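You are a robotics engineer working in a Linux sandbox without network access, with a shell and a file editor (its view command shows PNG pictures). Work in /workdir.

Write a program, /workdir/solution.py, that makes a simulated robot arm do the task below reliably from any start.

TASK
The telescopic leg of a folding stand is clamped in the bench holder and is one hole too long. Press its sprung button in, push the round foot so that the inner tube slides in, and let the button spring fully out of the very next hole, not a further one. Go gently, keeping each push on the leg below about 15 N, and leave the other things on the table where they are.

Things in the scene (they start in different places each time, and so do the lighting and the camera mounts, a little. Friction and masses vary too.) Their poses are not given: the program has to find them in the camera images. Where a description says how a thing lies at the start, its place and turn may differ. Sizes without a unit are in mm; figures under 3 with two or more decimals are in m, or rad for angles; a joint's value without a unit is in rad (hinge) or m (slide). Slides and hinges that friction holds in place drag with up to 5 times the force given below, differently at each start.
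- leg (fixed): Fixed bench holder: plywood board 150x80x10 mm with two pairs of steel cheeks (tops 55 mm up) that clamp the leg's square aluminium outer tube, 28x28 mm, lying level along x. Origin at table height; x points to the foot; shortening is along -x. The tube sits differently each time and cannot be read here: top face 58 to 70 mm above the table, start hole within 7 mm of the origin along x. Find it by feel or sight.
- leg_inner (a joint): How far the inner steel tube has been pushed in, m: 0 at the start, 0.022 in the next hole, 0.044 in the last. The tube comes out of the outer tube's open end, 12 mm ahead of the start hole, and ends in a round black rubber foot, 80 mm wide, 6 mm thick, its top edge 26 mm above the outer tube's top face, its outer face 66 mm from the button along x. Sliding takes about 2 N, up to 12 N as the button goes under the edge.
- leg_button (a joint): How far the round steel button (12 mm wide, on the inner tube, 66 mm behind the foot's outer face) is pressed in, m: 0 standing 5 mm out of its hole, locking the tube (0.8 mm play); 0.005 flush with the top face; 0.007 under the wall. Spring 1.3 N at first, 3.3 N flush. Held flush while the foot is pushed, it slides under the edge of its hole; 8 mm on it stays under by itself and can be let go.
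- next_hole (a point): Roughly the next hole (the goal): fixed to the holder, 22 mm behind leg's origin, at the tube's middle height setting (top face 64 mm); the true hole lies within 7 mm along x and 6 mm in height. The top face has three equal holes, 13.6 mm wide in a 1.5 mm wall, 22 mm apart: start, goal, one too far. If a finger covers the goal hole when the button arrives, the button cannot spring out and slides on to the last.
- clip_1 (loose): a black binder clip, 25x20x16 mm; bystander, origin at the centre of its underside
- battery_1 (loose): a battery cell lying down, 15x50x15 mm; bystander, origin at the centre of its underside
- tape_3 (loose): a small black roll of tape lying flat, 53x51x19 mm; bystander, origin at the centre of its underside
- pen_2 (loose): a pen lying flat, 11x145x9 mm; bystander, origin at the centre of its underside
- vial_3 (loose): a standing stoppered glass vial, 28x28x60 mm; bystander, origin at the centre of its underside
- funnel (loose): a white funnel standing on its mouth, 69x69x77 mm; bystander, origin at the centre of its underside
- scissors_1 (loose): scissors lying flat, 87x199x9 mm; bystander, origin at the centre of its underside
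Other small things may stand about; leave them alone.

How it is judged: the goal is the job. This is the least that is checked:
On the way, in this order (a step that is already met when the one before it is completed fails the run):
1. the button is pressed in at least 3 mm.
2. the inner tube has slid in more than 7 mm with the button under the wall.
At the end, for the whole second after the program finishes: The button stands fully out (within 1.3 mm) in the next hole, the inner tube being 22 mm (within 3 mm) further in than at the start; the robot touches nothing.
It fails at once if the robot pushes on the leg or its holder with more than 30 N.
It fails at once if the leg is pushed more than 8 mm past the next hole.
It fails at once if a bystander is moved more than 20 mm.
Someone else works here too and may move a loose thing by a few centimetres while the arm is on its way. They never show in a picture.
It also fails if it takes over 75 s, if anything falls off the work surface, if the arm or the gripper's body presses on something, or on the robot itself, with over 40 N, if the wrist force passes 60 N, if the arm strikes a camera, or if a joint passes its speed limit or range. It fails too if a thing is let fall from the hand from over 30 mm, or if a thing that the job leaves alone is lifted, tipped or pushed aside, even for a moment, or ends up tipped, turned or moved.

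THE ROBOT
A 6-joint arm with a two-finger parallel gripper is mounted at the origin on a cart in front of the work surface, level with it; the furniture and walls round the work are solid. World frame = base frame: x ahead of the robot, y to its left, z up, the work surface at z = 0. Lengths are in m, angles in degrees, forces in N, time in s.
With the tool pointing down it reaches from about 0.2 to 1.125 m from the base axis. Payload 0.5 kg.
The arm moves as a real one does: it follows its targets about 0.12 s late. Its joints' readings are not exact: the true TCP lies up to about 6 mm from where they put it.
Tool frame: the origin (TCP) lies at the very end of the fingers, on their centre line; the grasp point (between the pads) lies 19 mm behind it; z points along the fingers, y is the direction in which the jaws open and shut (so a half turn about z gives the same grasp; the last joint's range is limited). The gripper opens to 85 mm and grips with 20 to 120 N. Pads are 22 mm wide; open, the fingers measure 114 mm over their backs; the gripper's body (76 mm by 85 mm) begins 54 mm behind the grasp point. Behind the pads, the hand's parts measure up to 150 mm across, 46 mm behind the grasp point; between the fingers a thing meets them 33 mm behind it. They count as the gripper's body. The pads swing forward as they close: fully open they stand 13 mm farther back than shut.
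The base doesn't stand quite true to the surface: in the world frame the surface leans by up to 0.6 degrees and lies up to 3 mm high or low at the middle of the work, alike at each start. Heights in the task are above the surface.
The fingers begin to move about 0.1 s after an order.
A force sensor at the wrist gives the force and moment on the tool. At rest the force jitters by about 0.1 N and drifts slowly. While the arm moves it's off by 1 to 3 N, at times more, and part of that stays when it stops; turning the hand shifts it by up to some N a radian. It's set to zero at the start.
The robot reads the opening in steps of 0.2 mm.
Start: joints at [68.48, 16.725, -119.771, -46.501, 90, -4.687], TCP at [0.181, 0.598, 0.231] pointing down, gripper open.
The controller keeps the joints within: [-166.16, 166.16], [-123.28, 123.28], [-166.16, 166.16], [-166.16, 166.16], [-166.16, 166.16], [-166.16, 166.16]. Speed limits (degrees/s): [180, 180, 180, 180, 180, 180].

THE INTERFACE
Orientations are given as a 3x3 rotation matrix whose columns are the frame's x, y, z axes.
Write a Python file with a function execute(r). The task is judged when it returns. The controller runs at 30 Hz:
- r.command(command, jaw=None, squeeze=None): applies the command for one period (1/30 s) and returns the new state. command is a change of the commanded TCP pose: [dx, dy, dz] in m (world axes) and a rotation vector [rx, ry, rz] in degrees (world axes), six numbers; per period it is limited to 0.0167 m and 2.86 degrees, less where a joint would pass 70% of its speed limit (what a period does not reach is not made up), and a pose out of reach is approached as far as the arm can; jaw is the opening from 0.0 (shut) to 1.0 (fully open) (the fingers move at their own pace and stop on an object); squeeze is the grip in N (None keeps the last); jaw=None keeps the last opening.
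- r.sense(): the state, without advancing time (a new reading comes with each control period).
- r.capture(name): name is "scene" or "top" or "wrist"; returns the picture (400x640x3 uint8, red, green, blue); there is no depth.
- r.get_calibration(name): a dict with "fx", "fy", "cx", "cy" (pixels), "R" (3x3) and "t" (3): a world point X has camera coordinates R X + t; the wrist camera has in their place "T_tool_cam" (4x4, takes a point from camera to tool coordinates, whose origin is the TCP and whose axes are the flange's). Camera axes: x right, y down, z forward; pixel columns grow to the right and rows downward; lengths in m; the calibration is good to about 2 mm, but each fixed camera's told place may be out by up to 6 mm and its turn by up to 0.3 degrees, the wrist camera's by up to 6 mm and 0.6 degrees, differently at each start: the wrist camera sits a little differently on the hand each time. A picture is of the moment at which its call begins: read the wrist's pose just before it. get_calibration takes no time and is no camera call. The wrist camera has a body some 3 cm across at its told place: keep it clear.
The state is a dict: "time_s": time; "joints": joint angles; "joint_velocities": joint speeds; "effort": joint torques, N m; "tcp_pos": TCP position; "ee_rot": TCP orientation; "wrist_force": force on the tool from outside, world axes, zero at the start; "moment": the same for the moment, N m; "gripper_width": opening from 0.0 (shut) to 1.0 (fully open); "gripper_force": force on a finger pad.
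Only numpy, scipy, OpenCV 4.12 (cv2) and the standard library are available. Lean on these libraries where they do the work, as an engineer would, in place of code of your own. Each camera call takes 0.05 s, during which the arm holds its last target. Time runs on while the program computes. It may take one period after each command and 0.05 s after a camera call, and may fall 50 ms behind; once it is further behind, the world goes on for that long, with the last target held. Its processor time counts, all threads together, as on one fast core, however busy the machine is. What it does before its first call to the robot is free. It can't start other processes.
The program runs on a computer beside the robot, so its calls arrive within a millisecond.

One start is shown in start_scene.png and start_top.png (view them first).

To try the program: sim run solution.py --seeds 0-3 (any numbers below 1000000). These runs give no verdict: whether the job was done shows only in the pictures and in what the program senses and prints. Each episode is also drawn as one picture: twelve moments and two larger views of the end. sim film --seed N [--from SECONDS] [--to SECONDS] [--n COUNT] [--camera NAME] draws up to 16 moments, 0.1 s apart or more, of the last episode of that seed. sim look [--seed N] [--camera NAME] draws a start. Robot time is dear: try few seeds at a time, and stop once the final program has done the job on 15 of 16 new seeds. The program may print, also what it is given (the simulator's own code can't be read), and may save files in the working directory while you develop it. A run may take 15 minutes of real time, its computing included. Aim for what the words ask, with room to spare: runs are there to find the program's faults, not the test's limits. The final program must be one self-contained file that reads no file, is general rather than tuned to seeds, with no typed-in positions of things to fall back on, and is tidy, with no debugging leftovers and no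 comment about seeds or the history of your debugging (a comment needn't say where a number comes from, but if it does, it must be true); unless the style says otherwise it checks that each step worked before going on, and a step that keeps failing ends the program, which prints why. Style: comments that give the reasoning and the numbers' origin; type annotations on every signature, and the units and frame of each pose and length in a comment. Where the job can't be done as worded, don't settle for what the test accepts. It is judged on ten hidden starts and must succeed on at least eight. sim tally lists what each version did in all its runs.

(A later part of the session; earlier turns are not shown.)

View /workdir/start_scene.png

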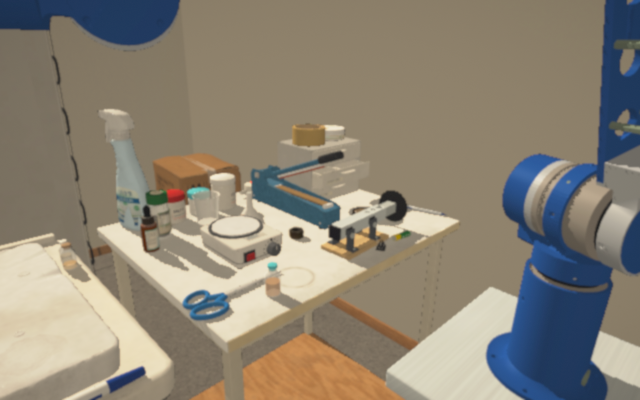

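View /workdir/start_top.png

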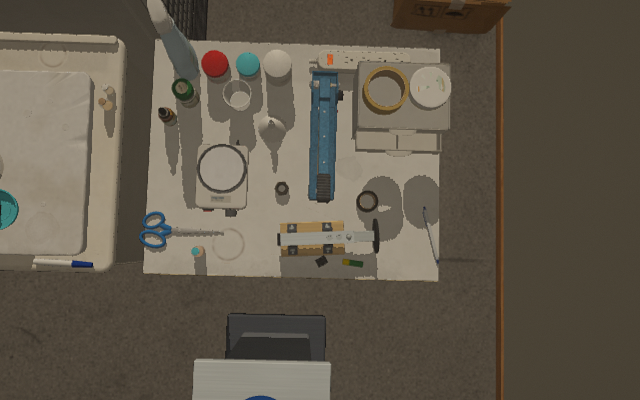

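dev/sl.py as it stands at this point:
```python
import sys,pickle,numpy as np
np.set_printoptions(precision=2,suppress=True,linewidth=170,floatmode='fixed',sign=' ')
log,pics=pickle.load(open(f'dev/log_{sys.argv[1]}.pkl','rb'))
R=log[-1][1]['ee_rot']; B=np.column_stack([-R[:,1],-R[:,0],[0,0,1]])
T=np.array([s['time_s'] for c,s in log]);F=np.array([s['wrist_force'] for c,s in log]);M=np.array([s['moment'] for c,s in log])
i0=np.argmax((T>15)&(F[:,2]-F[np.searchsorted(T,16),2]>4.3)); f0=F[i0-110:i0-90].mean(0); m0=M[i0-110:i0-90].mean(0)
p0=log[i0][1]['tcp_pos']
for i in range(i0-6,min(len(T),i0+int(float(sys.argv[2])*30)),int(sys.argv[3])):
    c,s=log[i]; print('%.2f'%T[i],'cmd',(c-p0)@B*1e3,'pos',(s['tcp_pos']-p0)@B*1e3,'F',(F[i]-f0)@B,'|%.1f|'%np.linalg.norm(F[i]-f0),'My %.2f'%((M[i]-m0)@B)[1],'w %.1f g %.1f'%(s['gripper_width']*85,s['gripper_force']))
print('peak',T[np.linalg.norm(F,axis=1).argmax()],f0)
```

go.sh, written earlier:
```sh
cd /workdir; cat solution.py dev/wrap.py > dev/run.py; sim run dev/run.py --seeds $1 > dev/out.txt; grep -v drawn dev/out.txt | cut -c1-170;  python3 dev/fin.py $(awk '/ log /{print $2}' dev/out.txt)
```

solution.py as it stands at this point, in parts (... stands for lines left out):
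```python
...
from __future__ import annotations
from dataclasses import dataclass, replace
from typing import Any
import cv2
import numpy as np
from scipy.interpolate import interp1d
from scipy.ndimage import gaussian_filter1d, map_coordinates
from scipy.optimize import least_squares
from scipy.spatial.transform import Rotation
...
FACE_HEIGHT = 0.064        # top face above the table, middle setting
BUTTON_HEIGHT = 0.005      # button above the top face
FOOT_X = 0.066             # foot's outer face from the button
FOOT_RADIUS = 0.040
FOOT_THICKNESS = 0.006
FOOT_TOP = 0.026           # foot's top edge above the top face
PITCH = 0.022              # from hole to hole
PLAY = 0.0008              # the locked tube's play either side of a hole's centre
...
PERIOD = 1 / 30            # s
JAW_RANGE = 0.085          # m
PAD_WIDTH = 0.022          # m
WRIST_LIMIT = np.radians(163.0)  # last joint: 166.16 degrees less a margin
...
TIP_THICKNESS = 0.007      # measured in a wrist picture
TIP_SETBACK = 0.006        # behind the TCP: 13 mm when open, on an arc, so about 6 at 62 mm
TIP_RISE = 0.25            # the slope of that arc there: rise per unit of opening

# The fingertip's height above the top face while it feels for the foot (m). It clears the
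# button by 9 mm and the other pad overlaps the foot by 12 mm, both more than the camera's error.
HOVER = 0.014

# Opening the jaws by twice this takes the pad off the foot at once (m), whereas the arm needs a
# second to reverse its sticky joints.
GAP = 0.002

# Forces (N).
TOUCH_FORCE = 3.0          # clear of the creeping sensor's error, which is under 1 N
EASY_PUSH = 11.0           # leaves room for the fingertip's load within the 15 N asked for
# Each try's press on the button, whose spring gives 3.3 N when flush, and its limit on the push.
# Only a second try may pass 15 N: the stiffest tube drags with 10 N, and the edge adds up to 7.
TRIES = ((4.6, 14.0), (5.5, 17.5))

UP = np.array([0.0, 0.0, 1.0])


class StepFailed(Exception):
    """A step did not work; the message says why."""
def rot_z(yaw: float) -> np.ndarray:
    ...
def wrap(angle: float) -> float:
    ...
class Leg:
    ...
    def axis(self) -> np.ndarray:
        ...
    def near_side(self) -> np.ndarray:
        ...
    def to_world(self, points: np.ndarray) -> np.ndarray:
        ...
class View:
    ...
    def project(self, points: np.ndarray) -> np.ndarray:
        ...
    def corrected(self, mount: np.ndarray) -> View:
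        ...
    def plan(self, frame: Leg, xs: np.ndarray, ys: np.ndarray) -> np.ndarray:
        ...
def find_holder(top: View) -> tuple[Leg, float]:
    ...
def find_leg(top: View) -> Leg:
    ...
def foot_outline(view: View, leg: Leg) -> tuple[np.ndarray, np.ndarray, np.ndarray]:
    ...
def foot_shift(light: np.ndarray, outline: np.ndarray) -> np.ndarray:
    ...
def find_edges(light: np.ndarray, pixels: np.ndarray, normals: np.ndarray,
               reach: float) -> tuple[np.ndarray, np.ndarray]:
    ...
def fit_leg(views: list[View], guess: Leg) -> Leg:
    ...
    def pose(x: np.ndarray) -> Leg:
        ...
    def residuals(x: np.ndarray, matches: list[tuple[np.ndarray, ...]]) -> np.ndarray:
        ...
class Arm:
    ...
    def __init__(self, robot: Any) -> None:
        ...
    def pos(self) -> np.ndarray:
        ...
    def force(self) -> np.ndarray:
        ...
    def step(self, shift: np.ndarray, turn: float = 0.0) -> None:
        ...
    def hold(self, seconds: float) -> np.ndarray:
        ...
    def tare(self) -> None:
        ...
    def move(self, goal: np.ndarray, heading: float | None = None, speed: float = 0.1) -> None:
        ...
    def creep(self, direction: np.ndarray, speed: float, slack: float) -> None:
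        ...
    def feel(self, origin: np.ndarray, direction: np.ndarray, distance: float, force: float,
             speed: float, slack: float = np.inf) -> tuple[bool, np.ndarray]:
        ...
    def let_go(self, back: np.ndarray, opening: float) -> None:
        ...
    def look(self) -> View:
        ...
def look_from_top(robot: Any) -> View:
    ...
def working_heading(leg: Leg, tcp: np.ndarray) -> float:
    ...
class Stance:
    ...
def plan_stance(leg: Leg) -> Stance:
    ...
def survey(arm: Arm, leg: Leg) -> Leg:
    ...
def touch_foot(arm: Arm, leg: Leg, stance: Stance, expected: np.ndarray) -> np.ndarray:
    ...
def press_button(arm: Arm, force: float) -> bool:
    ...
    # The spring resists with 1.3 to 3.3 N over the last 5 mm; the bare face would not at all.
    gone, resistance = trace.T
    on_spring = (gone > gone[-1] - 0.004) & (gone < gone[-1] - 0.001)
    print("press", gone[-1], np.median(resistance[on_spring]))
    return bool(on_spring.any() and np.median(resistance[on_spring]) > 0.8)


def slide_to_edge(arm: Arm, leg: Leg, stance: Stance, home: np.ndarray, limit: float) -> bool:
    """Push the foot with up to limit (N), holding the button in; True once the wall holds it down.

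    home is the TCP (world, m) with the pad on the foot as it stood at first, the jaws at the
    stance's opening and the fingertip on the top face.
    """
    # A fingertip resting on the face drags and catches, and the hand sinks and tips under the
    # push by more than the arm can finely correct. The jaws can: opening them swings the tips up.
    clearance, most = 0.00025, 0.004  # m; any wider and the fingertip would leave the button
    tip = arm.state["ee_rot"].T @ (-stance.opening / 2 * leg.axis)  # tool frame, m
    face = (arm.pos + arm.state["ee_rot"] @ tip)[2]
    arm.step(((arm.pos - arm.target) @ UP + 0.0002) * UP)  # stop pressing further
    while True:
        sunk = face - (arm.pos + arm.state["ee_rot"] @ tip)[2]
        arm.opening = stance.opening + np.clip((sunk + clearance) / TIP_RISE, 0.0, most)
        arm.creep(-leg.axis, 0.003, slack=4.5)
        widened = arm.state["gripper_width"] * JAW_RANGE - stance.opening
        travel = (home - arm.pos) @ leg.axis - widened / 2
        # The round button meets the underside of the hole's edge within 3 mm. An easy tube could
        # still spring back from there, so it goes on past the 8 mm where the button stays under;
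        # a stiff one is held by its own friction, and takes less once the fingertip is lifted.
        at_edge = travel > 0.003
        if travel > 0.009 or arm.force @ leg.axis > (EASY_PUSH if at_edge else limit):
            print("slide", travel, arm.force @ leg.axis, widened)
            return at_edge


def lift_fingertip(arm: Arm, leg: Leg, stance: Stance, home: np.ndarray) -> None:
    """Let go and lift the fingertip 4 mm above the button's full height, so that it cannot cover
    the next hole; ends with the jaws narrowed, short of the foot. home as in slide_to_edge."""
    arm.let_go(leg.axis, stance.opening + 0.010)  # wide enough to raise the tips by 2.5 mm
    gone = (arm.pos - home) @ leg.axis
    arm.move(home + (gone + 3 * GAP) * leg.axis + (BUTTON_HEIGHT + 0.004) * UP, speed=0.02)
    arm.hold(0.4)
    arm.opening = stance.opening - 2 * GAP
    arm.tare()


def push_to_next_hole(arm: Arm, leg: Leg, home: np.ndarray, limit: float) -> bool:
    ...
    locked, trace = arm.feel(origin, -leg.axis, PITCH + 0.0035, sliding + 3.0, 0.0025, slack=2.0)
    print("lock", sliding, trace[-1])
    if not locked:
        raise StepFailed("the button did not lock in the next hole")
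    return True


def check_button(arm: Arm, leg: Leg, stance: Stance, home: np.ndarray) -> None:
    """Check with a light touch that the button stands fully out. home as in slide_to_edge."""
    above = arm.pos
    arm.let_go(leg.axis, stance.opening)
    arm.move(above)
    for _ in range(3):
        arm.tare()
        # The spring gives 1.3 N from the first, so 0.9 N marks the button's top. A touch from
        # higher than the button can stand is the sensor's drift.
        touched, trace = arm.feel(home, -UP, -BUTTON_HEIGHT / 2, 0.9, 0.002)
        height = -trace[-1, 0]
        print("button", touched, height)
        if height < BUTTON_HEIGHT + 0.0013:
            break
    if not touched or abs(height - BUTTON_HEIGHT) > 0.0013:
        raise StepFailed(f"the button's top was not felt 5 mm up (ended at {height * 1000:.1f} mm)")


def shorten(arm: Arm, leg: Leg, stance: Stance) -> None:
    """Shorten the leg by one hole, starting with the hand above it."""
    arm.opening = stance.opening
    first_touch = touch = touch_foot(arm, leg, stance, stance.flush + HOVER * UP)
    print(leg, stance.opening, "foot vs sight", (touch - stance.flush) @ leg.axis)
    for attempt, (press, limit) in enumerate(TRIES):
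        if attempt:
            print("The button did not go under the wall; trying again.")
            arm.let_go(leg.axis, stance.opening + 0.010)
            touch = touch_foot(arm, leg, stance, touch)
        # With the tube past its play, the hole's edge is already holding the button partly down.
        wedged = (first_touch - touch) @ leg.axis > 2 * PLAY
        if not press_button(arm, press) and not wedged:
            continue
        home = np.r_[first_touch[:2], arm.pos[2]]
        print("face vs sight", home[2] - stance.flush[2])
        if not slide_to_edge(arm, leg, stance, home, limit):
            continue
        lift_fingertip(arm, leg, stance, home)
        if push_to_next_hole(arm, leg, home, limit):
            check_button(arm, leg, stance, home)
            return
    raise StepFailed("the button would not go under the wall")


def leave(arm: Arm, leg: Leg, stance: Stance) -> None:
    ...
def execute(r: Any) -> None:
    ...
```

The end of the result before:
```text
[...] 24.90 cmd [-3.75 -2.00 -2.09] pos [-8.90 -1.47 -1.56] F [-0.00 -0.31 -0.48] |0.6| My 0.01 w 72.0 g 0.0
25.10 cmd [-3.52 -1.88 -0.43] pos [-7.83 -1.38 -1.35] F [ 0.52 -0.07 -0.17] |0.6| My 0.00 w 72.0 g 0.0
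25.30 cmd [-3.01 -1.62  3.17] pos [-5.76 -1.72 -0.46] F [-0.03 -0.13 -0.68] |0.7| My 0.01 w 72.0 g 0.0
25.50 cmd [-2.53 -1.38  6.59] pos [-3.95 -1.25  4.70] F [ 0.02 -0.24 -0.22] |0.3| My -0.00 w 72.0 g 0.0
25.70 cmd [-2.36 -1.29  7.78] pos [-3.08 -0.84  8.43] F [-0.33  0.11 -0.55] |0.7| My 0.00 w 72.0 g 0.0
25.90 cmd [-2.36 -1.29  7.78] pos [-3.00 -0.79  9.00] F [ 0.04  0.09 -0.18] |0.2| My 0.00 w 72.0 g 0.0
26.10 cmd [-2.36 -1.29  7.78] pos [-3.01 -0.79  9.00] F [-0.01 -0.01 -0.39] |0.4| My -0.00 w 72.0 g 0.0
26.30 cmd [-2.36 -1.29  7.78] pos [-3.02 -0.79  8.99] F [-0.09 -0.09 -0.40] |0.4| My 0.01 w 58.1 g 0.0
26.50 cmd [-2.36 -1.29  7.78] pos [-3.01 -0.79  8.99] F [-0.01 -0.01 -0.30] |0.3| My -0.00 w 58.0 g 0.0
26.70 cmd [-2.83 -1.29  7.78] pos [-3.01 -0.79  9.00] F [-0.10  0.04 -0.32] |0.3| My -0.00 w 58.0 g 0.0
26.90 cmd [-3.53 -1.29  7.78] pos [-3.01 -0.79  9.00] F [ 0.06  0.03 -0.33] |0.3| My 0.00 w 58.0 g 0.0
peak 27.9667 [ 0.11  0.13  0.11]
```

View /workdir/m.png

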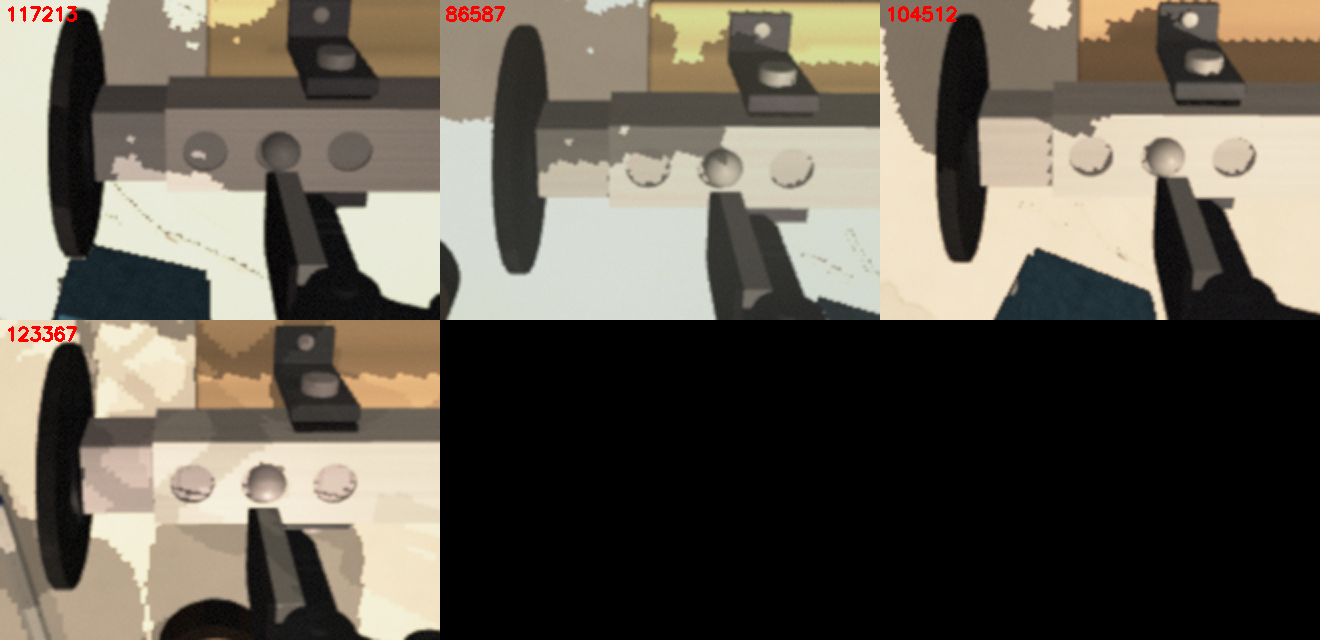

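```bash
cd /workdir; python3 dev/sl.py 117213 15 4 | awk '$1>27 && $1<36'
```

```text
27.12 cmd [-4.28 -1.05  7.80] pos [-2.46 -0.55  9.03] F [ 0.16 -0.18 -0.21] |0.3| My 0.00 w 58.0 g 0.0
27.25 cmd [-4.75 -1.05  7.80] pos [-2.99 -0.04  9.13] F [ 0.20  0.02 -0.29] |0.4| My -0.03 w 58.0 g 0.1
27.38 cmd [-5.22 -1.05  7.80] pos [-3.11 -0.01  9.25] F [ 5.04  0.05 -3.30] |6.0| My -0.75 w 58.0 g 2.4
27.52 cmd [-5.68 -1.05  7.62] pos [-3.17 -0.01  9.31] F [ 7.58  0.49 -5.30] |9.3| My -1.13 w 58.0 g 3.7
27.65 cmd [-6.15 -1.05  7.26] pos [-3.20 -0.01  9.36] F [ 8.96  0.55 -7.26] |11.5| My -1.30 w 58.0 g 4.3
27.78 cmd [-6.62 -1.05  6.71] pos [-3.24 -0.01  9.42] F [10.39  1.04 -9.85] |14.4| My -1.47 w 58.0 g 5.0
27.92 cmd [-7.08 -1.05  5.91] pos [-3.32 -0.00  9.51] F [ 11.62   1.28 -12.86] |17.4| My -1.61 w 58.0 g 5.7
28.05 cmd [-7.55 -1.05  4.88] pos [-3.51  0.02  9.70] F [ 11.70   0.67 -13.29] |17.7| My -1.61 w 58.0 g 5.7
28.18 cmd [-8.01 -1.05  3.87] pos [-3.79  0.06  9.94] F [ 11.00   0.39 -12.98] |17.0| My -1.55 w 58.0 g 5.5
28.32 cmd [-8.48 -1.05  2.98] pos [-4.02  0.14  9.89] F [10.23 -0.84 -9.01] |13.7| My -1.47 w 58.0 g 5.0
28.45 cmd [-8.95 -1.05  2.49] pos [-4.01  0.22  9.73] F [10.16 -2.26 -5.88] |12.0| My -1.55 w 58.0 g 5.0
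28.58 cmd [-9.42 -1.07  2.19] pos [-4.02  0.27  9.65] F [10.72 -2.92 -4.63] |12.0| My -1.66 w 58.0 g 5.2
28.72 cmd [-9.91 -1.15  1.99] pos [-4.21  0.30  9.60] F [10.55 -3.05 -3.61] |11.6| My -1.67 w 58.0 g 5.1
28.85 cmd [-10.39  -1.22   1.87] pos [-4.65  0.32  9.57] F [10.18 -3.00 -2.93] |11.0| My -1.62 w 58.0 g 5.0
28.98 cmd [-10.88  -1.30   1.82] pos [-5.17  0.31  9.55] F [ 9.55 -3.11 -2.50] |10.4| My -1.56 w 58.0 g 4.7
29.12 cmd [-11.37  -1.36   1.81] pos [-5.73  0.31  9.53] F [ 9.31 -2.87 -2.01] |9.9| My -1.51 w 58.0 g 4.5
29.25 cmd [-11.85  -1.43   1.81] pos [-6.27  0.31  9.51] F [ 9.20 -3.00 -1.10] |9.7| My -1.49 w 58.0 g 4.4
29.38 cmd [-12.34  -1.50   1.81] pos [-6.76  0.31  9.50] F [ 9.05 -2.94 -0.94] |9.6| My -1.49 w 58.0 g 4.4
29.52 cmd [-12.82  -1.56   1.81] pos [-7.24  0.31  9.48] F [ 8.79 -2.81 -0.59] |9.3| My -1.47 w 58.0 g 4.3
29.65 cmd [-13.30  -1.62   1.81] pos [-7.69  0.32  9.47] F [ 9.11 -2.83 -0.30] |9.5| My -1.48 w 58.0 g 4.3
29.78 cmd [-13.78  -1.67   1.81] pos [-8.13  0.33  9.46] F [ 8.90 -2.83  0.18] |9.3| My -1.47 w 58.0 g 4.3
29.92 cmd [-14.27  -1.73   1.81] pos [-8.58  0.32  9.45] F [ 8.78 -2.82  0.49] |9.2| My -1.50 w 58.0 g 4.3
30.05 cmd [-14.75  -1.78   1.81] pos [-9.01  0.33  9.45] F [ 8.91 -3.05  0.75] |9.4| My -1.52 w 58.0 g 4.3
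30.18 cmd [-15.23  -1.85   1.81] pos [-9.46  0.33  9.43] F [ 8.67 -2.80  0.88] |9.2| My -1.52 w 58.0 g 4.3
30.32 cmd [-15.71  -1.90   1.81] pos [-9.90  0.34  9.43] F [ 8.80 -2.73  1.07] |9.3| My -1.51 w 58.0 g 4.3
30.45 cmd [-16.19  -1.95   1.81] pos [-10.34   0.34   9.41] F [ 8.73 -2.88  1.62] |9.3| My -1.54 w 58.0 g 4.3
30.58 cmd [-16.67  -2.01   1.81] pos [-10.78   0.34   9.41] F [ 8.95 -2.87  2.14] |9.6| My -1.52 w 58.0 g 4.3
30.72 cmd [-17.16  -2.07   1.84] pos [-11.22   0.34   9.39] F [ 8.86 -2.95  2.26] |9.6| My -1.56 w 58.0 g 4.4
30.85 cmd [-17.64  -2.13   1.89] pos [-11.66   0.35   9.38] F [ 8.82 -2.96  2.47] |9.6| My -1.55 w 58.0 g 4.3
30.98 cmd [-18.12  -2.19   1.97] pos [-12.10   0.35   9.37] F [ 8.87 -2.87  2.94] |9.8| My -1.58 w 58.0 g 4.4
31.12 cmd [-18.61  -2.25   2.11] pos [-12.54   0.36   9.35] F [ 8.68 -2.80  3.81] |9.9| My -1.58 w 58.0 g 4.3
31.25 cmd [-19.09  -2.30   2.32] pos [-12.96   0.36   9.33] F [ 8.77 -2.98  4.44] |10.3| My -1.62 w 58.0 g 4.3
31.38 cmd [-19.57  -2.37   2.60] pos [-13.40   0.36   9.29] F [ 8.57 -3.22  5.53] |10.7| My -1.62 w 58.0 g 4.3
31.52 cmd [-20.06  -2.46   2.99] pos [-13.84   0.37   9.25] F [ 8.52 -3.22  6.92] |11.4| My -1.65 w 58.0 g 4.2
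31.65 cmd [-20.56  -2.55   3.52] pos [-14.28   0.37   9.20] F [ 8.20 -3.41  8.32] |12.2| My -1.65 w 58.0 g 4.1
31.78 cmd [-21.05  -2.64   4.16] pos [-14.81   0.38   9.11] F [ 8.08 -2.80  8.45] |12.0| My -1.59 w 58.0 g 3.9
31.92 cmd [-21.52  -2.67   4.77] pos [-15.43   0.37   9.13] F [ 7.78 -2.04  5.47] |9.7| My -1.46 w 58.0 g 3.8
32.05 cmd [-21.99  -2.67   4.94] pos [-16.36   0.28   9.23] F [ 7.10 -0.73  2.62] |7.6| My -1.28 w 58.0 g 3.5
32.18 cmd [-22.46  -2.67   5.03] pos [-17.10   0.25   9.24] F [ 6.63 -0.21  2.90] |7.2| My -1.18 w 58.0 g 3.2
32.32 cmd [-22.92  -2.67   5.12] pos [-17.77   0.23   9.26] F [ 6.17 -0.24  2.77] |6.8| My -1.13 w 58.0 g 3.1
32.45 cmd [-23.39  -2.67   5.19] pos [-18.38   0.22   9.27] F [ 6.18  0.19  2.69] |6.7| My -1.09 w 58.0 g 2.9
32.58 cmd [-23.86  -2.67   5.27] pos [-19.06   0.22   9.28] F [ 5.63  0.27  2.61] |6.2| My -1.02 w 58.0 g 2.7
32.72 cmd [-24.22  -2.67   5.36] pos [-19.77   0.22   9.30] F [ 5.09  0.36  3.10] |6.0| My -0.94 w 58.0 g 2.5
32.85 cmd [-24.56  -2.67   5.46] pos [-20.08   0.22   9.36] F [ 6.44  0.32  2.00] |6.8| My -1.13 w 58.0 g 3.1
32.98 cmd [-24.89  -2.67   5.46] pos [-20.21   0.23   9.38] F [ 7.24  0.23  1.74] |7.4| My -1.25 w 58.0 g 3.5
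33.12 cmd [-25.22  -2.67   5.46] pos [-20.40   0.24   9.37] F [ 7.34  0.20  1.91] |7.6| My -1.29 w 58.0 g 3.6
33.25 cmd [-25.56  -2.67   5.47] pos [-20.71   0.24   9.38] F [ 7.18  0.47  1.73] |7.4| My -1.29 w 58.0 g 3.6
33.38 cmd [-25.89  -2.67   5.48] pos [-21.04   0.23   9.38] F [ 7.26  0.27  1.93] |7.5| My -1.30 w 58.0 g 3.6
33.52 cmd [-26.22  -2.67   5.51] pos [-21.38   0.23   9.38] F [ 7.33  0.30  2.28] |7.7| My -1.31 w 58.0 g 3.6
33.65 cmd [-26.56  -2.67   5.54] pos [-21.73   0.22   9.38] F [ 7.38  0.51  2.02] |7.7| My -1.30 w 58.0 g 3.6
33.78 cmd [-26.89  -2.67   5.56] pos [-22.01   0.23   9.40] F [ 7.95  0.35  1.63] |8.1| My -1.40 w 58.0 g 3.9
33.92 cmd [-27.22  -2.67   5.56] pos [-22.11   0.25   9.41] F [ 8.81  0.15  1.57] |9.0| My -1.56 w 58.0 g 4.4
34.05 cmd [-27.56  -2.67   5.56] pos [-22.20   0.27   9.42] F [ 9.59  0.04  1.29] |9.7| My -1.71 w 58.0 g 4.8
34.18 cmd [-27.89  -2.67   5.56] pos [-22.28   0.29   9.43] F [10.42 -0.12  1.16] |10.5| My -1.85 w 58.0 g 5.2
34.32 cmd [-28.22  -2.67   5.56] pos [-22.35   0.30   9.44] F [11.45 -0.22  0.86] |11.5| My -1.99 w 58.0 g 5.7
34.45 cmd [-28.56  -2.67   5.56] pos [-22.39   0.30   9.44] F [11.94 -0.07  0.58] |12.0| My -2.07 w 58.0 g 5.9
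34.58 cmd [-18.71  -0.25   8.25] pos [-23.39  -0.21   9.16] F [-0.19 -0.53 -0.02] |0.6| My 0.08 w 61.1 g 0.0
34.72 cmd [-18.71  -0.25   8.25] pos [-23.65  -0.96   8.89] F [ 0.23  0.10  0.11] |0.3| My 0.00 w 62.0 g 0.0
34.85 cmd [-18.90  -0.25   8.25] pos [-22.21   0.03   9.21] F [-0.09 -0.13  0.12] |0.2| My -0.01 w 62.0 g 0.0
34.98 cmd [-20.04  -0.25   8.25] pos [-21.29   0.32   9.40] F [ 0.04 -0.12 -0.10] |0.2| My -0.00 w 62.0 g 0.0
35.12 cmd [-21.31  -0.25   8.25] pos [-21.29   0.33   9.40] F [ 0.18 -0.27 -0.02] |0.3| My 0.00 w 62.0 g 0.0
35.25 cmd [-21.71  -0.25   8.25] pos [-21.31   0.33   9.40] F [ 0.12 -0.10 -0.06] |0.2| My 0.00 w 62.0 g 0.0
35.38 cmd [-21.71  -0.25   8.25] pos [-21.31   0.34   9.40] F [ 0.12 -0.14 -0.14] |0.2| My 0.00 w 62.0 g 0.0
35.52 cmd [-21.71  -0.25   8.25] pos [-21.32   0.34   9.40] F [ 0.15 -0.07 -0.13] |0.2| My 0.01 w 62.0 g 0.0
35.65 cmd [-21.71  -0.25   8.25] pos [-21.32   0.34   9.40] F [ 0.03 -0.12 -0.11] |0.2| My 0.00 w 62.0 g 0.0
35.78 cmd [-21.71  -0.25   8.11] pos [-21.20   0.49   9.53] F [ 0.14  0.19 -0.21] |0.3| My 0.00 w 62.0 g 0.0
35.92 cmd [-21.71  -0.25   7.85] pos [-21.08   0.64   9.66] F [ 0.17 -0.09 -0.02] |0.2| My 0.00 w 62.0 g 0.0
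```

```bash
cd /workdir; python3 - <<'E'
s=open('solution.py').read()
def rep(a,b):
    global s
    assert a in s, a
    s=s.replace(a,b)
a=s.index("        # The round button meets the underside"); b=s.index("def check_button")
s=s[:a]+'''        # The button stays under by itself from 8 mm on, and the loaded finger gives up to 1 mm.
        if travel > 0.0095:
            print("slide", travel, arm.force @ leg.axis, widened)
            return True
        if arm.force @ leg.axis > limit:
            print("blocked", travel, arm.force @ leg.axis, widened)
            return False


def lift_fingertip(arm: Arm, leg: Leg, stance: Stance, home: np.ndarray) -> None:
    """Let go and lift the fingertip 4 mm above the button's full height, so that it cannot cover
    the next hole; ends with the jaws narrowed, short of the foot. home as in slide_under."""
    arm.let_go(leg.axis, stance.opening + RELEASE)
    gone = (arm.pos - home) @ leg.axis
    place = home + (gone + 3 * GAP) * leg.axis + (BUTTON_HEIGHT + 0.004) * UP
    # It arrives from above: joints that last moved upwards would pull the foot up as they push.
    arm.move(place + 0.006 * UP, speed=0.03)
    arm.hold(0.2)
    arm.move(place, speed=0.012)
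    arm.hold(0.3)
    arm.opening = stance.opening - 2 * GAP
    arm.tare()


def push_to_next_hole(arm: Arm, leg: Leg, home: np.ndarray) -> None:
    """Push the foot with the narrowed jaws until the button locks the tube in the next hole.

    home as in slide_under.
    """
    origin = home + GAP * leg.axis
    blocked, trace = arm.feel(origin, -leg.axis, PITCH - 0.002, PUSH_LIMIT, 0.0035, slack=2.0)
    gone, resistance = trace.T
    if blocked:
        raise StepFailed(f"the tube stuck after {gone[-1] * 1000:.0f} mm")
    # Between the holes the push shows what plain sliding takes; the lock resists more. It is
    # due by 22.8 mm plus the finger's give, and giving up at 25.5 mm is well short of the last.
    sliding = np.percentile(resistance[gone > 0.012], 80)
    locked, trace = arm.feel(origin, -leg.axis, PITCH + 0.0035, sliding + 3.0, 0.0025, slack=2.0)
    print("lock", sliding, trace[-1])
    if not locked:
        raise StepFailed("the button did not lock in the next hole")


'''+s[b:]
s=s.replace("slide_to_edge","slide_under")
rep("True once the wall holds it down.","True once it is under the wall.")
a=s.index("        if not slide_under("); b=s.index('''    raise StepFailed("the button would not''')
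s=s[:a]+'''        if slide_under(arm, leg, stance, home, limit):
            lift_fingertip(arm, leg, stance, home)
            push_to_next_hole(arm, leg, home)
            check_button(arm, leg, stance, home)
            return
'''+s[b:]
rep("stance.opening + 0.010)\n            touch","stance.opening + RELEASE)\n            touch")
rep("EASY_PUSH = 11.0           # leaves room for the fingertip's load within the 15 N asked for","PUSH_LIMIT = 14.5          # just under the 15 N asked for")
rep("((4.6, 14.0), (5.5, 17.5))","((4.6, PUSH_LIMIT), (5.5, 17.5))")
rep("GAP = 0.002\n","GAP = 0.002\n# Opening them by this also raises the fingertip 2.5 mm off the top face (m).\nRELEASE = 0.010\n")
rep("UP + 0.0002) * UP)  # stop pressing further","UP + 0.0005) * UP)  # stop pressing further")
open('solution.py','w').write(s)
E
bash dev/go.sh 21,6,19,10
```

View /workdir/m.png

```text
seed 21: ran (40.59 s, 0.99 s of it while the program computed)
  peaks (forces smoothed over 0.04 s; joint_speed as a share of its limit): {'wrist_N': 12.24, 'joint_speed': 0.4}
  printed:
    foot fit: agreement 0.92, x [-3.8, -8.7, -5.4, 24.1, -0.7, 0.5, 0.2, 2.0, -4.9, -0.9, 651.4]
    foot fit: agreement 0.89, x [-0.0, -0.1, 0.6, -3.0, -0.0, 0.6, 0.2, 1.5, -7.3, 0.9, 691.6]
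    Leg(origin=array([ 0.45005953, -0.12438203,  0.05918532]), yaw=np.float64(4.977822432334179)) 0.062 foot vs sight 0.00040273827696995075
    press 0.013521905845939881 2.3291501578346
    face vs sight 0.0009345188591510789
    slide 0.009525256573248174 8.758585919973859 0.003943676814988278
    lock 8.61352972063188 [ 0.02339998 11.69575749]
    button True 0.005295551813364226
    Done: the button is out in the next hole.
    log 117213
seed 6: ran (41.69 s, 1.59 s of it while the program computed)
  peaks (forces smoothed over 0.04 s; joint_speed as a share of its limit): {'wrist_N': 9.03, 'joint_speed': 0.39}
  printed:
    foot fit: agreement 0.95, x [0.1, -1.3, 7.0, 7.7, -2.6, -0.9, -0.3, 3.9, -0.2, 0.9, 817.2]
    foot fit: agreement 0.89, x [-0.0, -0.0, 0.2, -0.8, -2.3, -0.8, -0.3, 3.8, -1.4, 1.5, 827.4]
    Leg(origin=array([ 0.44678742, -0.15544535,  0.07121111]), yaw=np.float64(5.03336519424356)) 0.062 foot vs sight 0.0005806493765679034
    press 0.018150234716465527 2.345667182389239
    face vs sight -0.0030199836077616365
    slide 0.009501085584379693 4.28586830700191 3.706088992973949e-05
    lock 4.122744919294065 [0.02353564 7.15220734]
    button True 0.005271941753532947
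    Done: the button is out in the next hole.
    log 118139
seed 19: ran (41.48 s, 0.88 s of it while the program computed)
  peaks (forces smoothed over 0.04 s; joint_speed as a share of its limit): {'wrist_N': 13.57, 'joint_speed': 0.4}
  printed:
    foot fit: agreement 0.93, x [-5.0, -11.2, 3.0, -10.0, 1.2, -2.8, -1.0, -2.4, 2.7, 0.8, 506.5]
    foot fit: agreement 0.89, x [-0.0, 0.1, 0.1, 0.0, 1.4, -2.6, -0.9, -2.0, 2.3, 0.4, 503.7]
    Leg(origin=array([ 0.43690092, -0.10273279,  0.06707493]), yaw=np.float64(4.458001863482647)) 0.06408793386602797 foot vs sight -0.0003787066615651892
    press 0.013940394914688216 2.192750967730056
    face vs sight 0.001182481933728552
    slide 0.009507873482719446 8.511218651122824 0.004043447866993108
    lock 8.619773818144152 [ 0.02341622 11.73952636]
    button True 0.005118054386397709
    Done: the button is out in the next hole.
    log 85352
seed 10: ran (51.13 s, 1.29 s of it while the program computed)
  peaks (forces smoothed over 0.04 s; joint_speed as a share of its limit): {'wrist_N': 14.6, 'joint_speed': 0.4}
  printed:
    foot fit: agreement 0.98, x [-2.9, -5.4, -2.3, -0.6, 2.1, -4.1, -1.4, 2.6, 3.9, 1.1, 814.0]
    foot fit: agreement 0.93, x [0.0, -0.1, -0.0, -1.2, 2.4, -4.1, -1.4, 2.6, 2.7, 2.6, 812.8]
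    Leg(origin=array([ 0.45783685, -0.14244317,  0.06167709]), yaw=np.float64(4.745462949969098)) 0.062 foot vs sight 0.0005747400386276177
    press 0.010794320553342292 2.157182170296325
    face vs sight 0.00358590784477103
    blocked 0.004521103772201055 14.568745416191701 0.003943676814988278
    The button did not go under the wall; trying again.
    press 0.010490416354273155 0.0404419077040815
    face vs sight 0.003563160190902033
    slide 0.009571458283725269 6.686658198492488 3.706088992973949e-05
    lock 6.958209533727894 [ 0.0235103  10.14521989]
    button True 0.00527142293271525
    Done: the button is out in the next hole.
    log 100918
4 run
```

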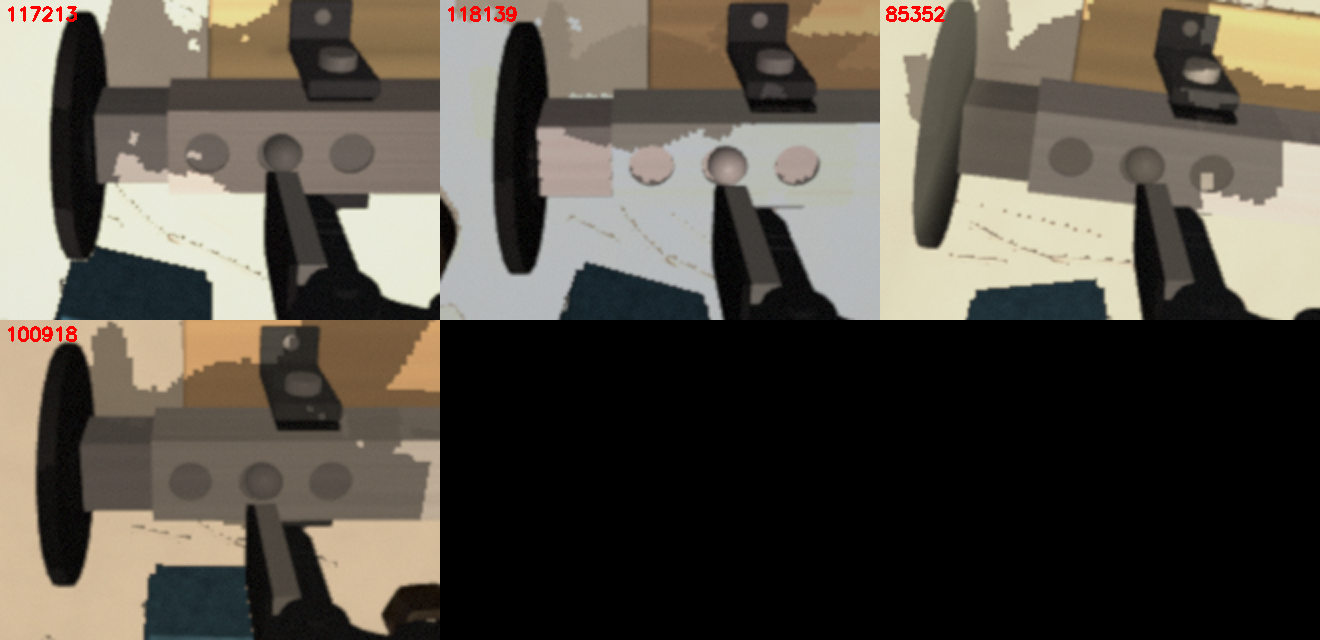

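```bash
cd /workdir; cat > dev/ha.py <<'E'
import sys,pickle,numpy as np
for k in sys.argv[1:]:
    log,pics=pickle.load(open(f'dev/log_{k}.pkl','rb'))
    S=[s for c,s in log]; W=np.array([s['gripper_width']*85 for s in S]); T=np.array([s['time_s'] for s in S])
    i0=np.argmax((T>17.5)&(W>W[np.searchsorted(T,17.5)]+.3))-4
    sg=np.sign(S[i0]['ee_rot'][1,1]); A=lambda s:(s['tcp_pos']+s['ee_rot']@[0,sg*.035,-.006])[2]*1e3
    f0=S[i0-120]['wrist_force']
    print(k,' '.join('%.2f/%.2f/%.0f'%(A(s)-A(S[i0]),A(s)-A(S[i0])+(s['gripper_width']*85-W[i0])/4,abs((s['wrist_force']-f0)@s['ee_rot'][:,1])) for s in S[i0:i0+150:7]))
E
python3 dev/ha.py 117213 118139 85352 100918;  python3 dev/sl.py 100918 5 5
```

```text
117213 0.00/0.00/1 -0.01/0.27/2 -0.03/0.24/2 -0.24/0.08/3 -0.56/0.06/3 -0.68/0.22/6 -0.73/0.24/7 -0.80/0.18/7 -0.73/0.25/7 -0.71/0.26/7 -0.70/0.28/8 -0.68/0.29/9 -0.66/0.28/10 -0.68/0.26/11 -0.70/0.24/12 -0.75/0.23/11 -0.81/0.17/9 -0.85/0.13/9 -0.88/0.10/9 -0.78/0.20/9 -0.77/0.21/9 -0.92/1.58/0
118139 0.00/0.00/3 0.01/0.29/0 -0.03/0.21/1 -0.21/0.11/3 -0.51/0.08/3 -0.69/0.17/3 -0.45/0.53/2 0.14/0.61/4 0.49/0.49/5 0.51/0.51/5 0.51/0.51/7 0.49/0.49/8 0.43/0.43/7 0.36/0.36/6 0.44/0.44/5 0.48/0.48/5 0.50/0.50/4 0.52/3.02/0 0.25/2.75/0 4.65/7.15/0 11.89/14.39/0 15.00/17.50/0
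85352 0.00/0.00/0 -0.04/0.23/2 -0.18/0.13/3 -0.37/0.17/3 -0.46/0.24/5 -0.51/0.28/7 -0.52/0.26/7 -0.53/0.29/7 -0.53/0.29/7 -0.55/0.27/7 -0.60/0.26/8 -0.65/0.25/9 -0.69/0.24/10 -0.76/0.25/11 -0.80/0.21/12 -0.82/0.20/11 -0.83/0.19/10 -0.83/0.18/9 -0.84/0.18/9 -0.85/0.17/9 -0.85/0.17/8 -0.85/0.16/8
100918 0.00/0.00/1 -0.04/0.20/1 -0.04/0.23/2 -0.16/0.15/2 -0.53/0.02/4 -0.88/0.10/5 -0.93/0.04/6 -0.86/0.12/6 -0.86/0.12/6 -0.85/0.12/6 -0.85/0.13/7 -0.88/0.10/8 -0.92/0.06/9 -0.96/0.01/10 -0.98/-0.00/11 -0.98/-0.01/13 -0.99/-0.01/15 -1.16/1.34/0 -0.72/1.78/0 0.65/3.16/0 8.07/10.57/0 10.39/9.73/0
19.54 cmd [ 0.87 -0.52 -1.09] pos [-0.00 -0.02  0.45] F [-0.64  0.78  3.12] |3.3| My 0.24 w 62.0 g 1.5
19.71 cmd [ 0.87 -0.52 -1.50] pos [-0.00 -0.02  0.03] F [-0.85  0.82  3.65] |3.8| My 0.27 w 62.0 g 1.8
19.88 cmd [ 0.57 -0.52 -0.61] pos [ 0.00  0.00 -0.01] F [-0.99 -0.01  5.66] |5.7| My 0.38 w 62.0 g 2.8
20.04 cmd [ 0.07 -0.52 -0.58] pos [ 0.40 -0.08  0.01] F [ 1.62  1.35  2.72] |3.4| My -0.16 w 63.1 g 1.4
20.21 cmd [-0.43 -0.52 -0.58] pos [ 0.39 -0.11  0.00] F [ 1.45  1.21  2.99] |3.5| My -0.16 w 63.1 g 1.5
20.38 cmd [-0.93 -0.52 -0.58] pos [ 0.33 -0.25 -0.03] F [ 2.30  2.24  2.93] |4.3| My -0.30 w 63.1 g 1.5
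20.54 cmd [-1.43 -0.52 -0.58] pos [ 0.03 -0.75 -0.27] F [ 2.00  2.68  3.48] |4.8| My -0.25 w 63.3 g 1.7
20.71 cmd [-1.93 -0.52 -0.58] pos [-0.93 -1.23 -0.52] F [ 4.06  0.93  3.86] |5.7| My -0.58 w 64.2 g 2.0
20.88 cmd [-2.43 -0.52 -0.58] pos [-2.45 -1.46 -0.85] F [ 3.17  0.14  3.03] |4.4| My -0.44 w 65.5 g 1.6
21.04 cmd [-2.93 -0.52 -0.58] pos [-3.01 -1.44 -0.92] F [ 5.72 -0.98  2.00] |6.1| My -0.82 w 65.9 g 3.0
21.21 cmd [-3.43 -0.52 -0.58] pos [-3.42 -1.45 -0.95] F [ 5.83 -0.86  3.04] |6.6| My -0.84 w 65.9 g 3.0
21.38 cmd [-3.93 -0.52 -0.58] pos [-3.94 -1.47 -0.89] F [ 5.82 -0.55  1.21] |6.0| My -0.81 w 65.9 g 2.9
21.54 cmd [-4.43 -0.52 -0.58] pos [-4.54 -1.48 -0.87] F [ 5.54  0.24  0.53] |5.6| My -0.80 w 65.9 g 2.9
21.71 cmd [-4.93 -0.52 -0.58] pos [-5.06 -1.49 -0.87] F [ 5.60  0.03  0.72] |5.6| My -0.80 w 65.9 g 2.9
21.88 cmd [-5.43 -0.52 -0.58] pos [-5.56 -1.49 -0.87] F [ 5.76  0.08  1.01] |5.9| My -0.82 w 65.9 g 2.9
22.04 cmd [-5.93 -0.52 -0.58] pos [-5.96 -1.48 -0.87] F [ 6.41 -0.02  0.96] |6.5| My -0.94 w 65.9 g 3.1
22.21 cmd [-6.43 -0.52 -0.58] pos [-6.21 -1.48 -0.87] F [ 7.22  0.17  0.58] |7.2| My -1.06 w 65.9 g 3.5
22.38 cmd [-6.93 -0.52 -0.58] pos [-6.43 -1.49 -0.88] F [ 7.79  0.10  0.54] |7.8| My -1.18 w 65.9 g 3.9
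22.54 cmd [-7.43 -0.52 -0.58] pos [-6.66 -1.49 -0.89] F [ 8.64  0.42 -0.05] |8.6| My -1.32 w 65.9 g 4.2
22.71 cmd [-7.93 -0.52 -0.58] pos [-6.89 -1.50 -0.91] F [ 9.34  0.46 -0.15] |9.4| My -1.47 w 65.9 g 4.6
22.88 cmd [-8.43 -0.52 -0.58] pos [-6.97 -1.50 -0.91] F [ 10.45   0.30   0.16] |10.5| My -1.57 w 65.9 g 5.2
23.04 cmd [-8.93 -0.52 -0.58] pos [-7.00 -1.51 -0.90] F [ 11.45   0.04   0.34] |11.5| My -1.68 w 65.9 g 6.1
23.21 cmd [-9.43 -0.52 -0.58] pos [-7.03 -1.51 -0.86] F [12.78  0.18 -0.89] |12.8| My -1.85 w 65.9 g 6.7
23.38 cmd [-9.93 -0.52 -0.58] pos [-7.18 -1.49 -0.85] F [13.71  0.18 -1.40] |13.8| My -1.95 w 65.9 g 7.0
23.54 cmd [-3.46 -1.86 -2.04] pos [-7.25 -1.49 -0.83] F [14.80  0.31 -1.95] |14.9| My -2.04 w 65.9 g 7.4
23.71 cmd [-3.46 -1.86 -2.04] pos [-8.62 -2.52 -1.34] F [-0.31 -0.10 -0.17] |0.4| My -0.00 w 72.0 g 0.0
23.88 cmd [-3.36 -1.85 -1.95] pos [-7.78 -2.14 -0.84] F [-0.00  0.09 -0.26] |0.3| My -0.00 w 72.0 g 0.0
24.04 cmd [-0.50 -1.63  0.62] pos [-5.86 -2.82 -0.77] F [ 0.25  0.05 -0.17] |0.3| My 0.01 w 72.0 g 0.0
24.21 cmd [ 4.26 -1.26  4.91] pos [-1.85 -4.01  0.54] F [-0.40 -0.55  0.06] |0.7| My 0.00 w 72.0 g 0.0
24.38 cmd [ 8.20 -0.96  8.46] pos [ 4.36 -1.94  6.14] F [ 0.32  0.16  0.24] |0.4| My -0.02 w 72.0 g 0.0
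24.54 cmd [ 9.04 -0.89  9.21] pos [ 7.94 -0.87  9.87] F [ 0.18  0.04  0.03] |0.2| My -0.02 w 72.0 g 0.0
24.71 cmd [ 9.04 -0.89  9.21] pos [ 8.33 -0.76 10.38] F [-0.04 -0.04  0.00] |0.1| My 0.00 w 58.1 g 0.0
peak 23.5417 [ 0.29 -0.39 -0.02]
```

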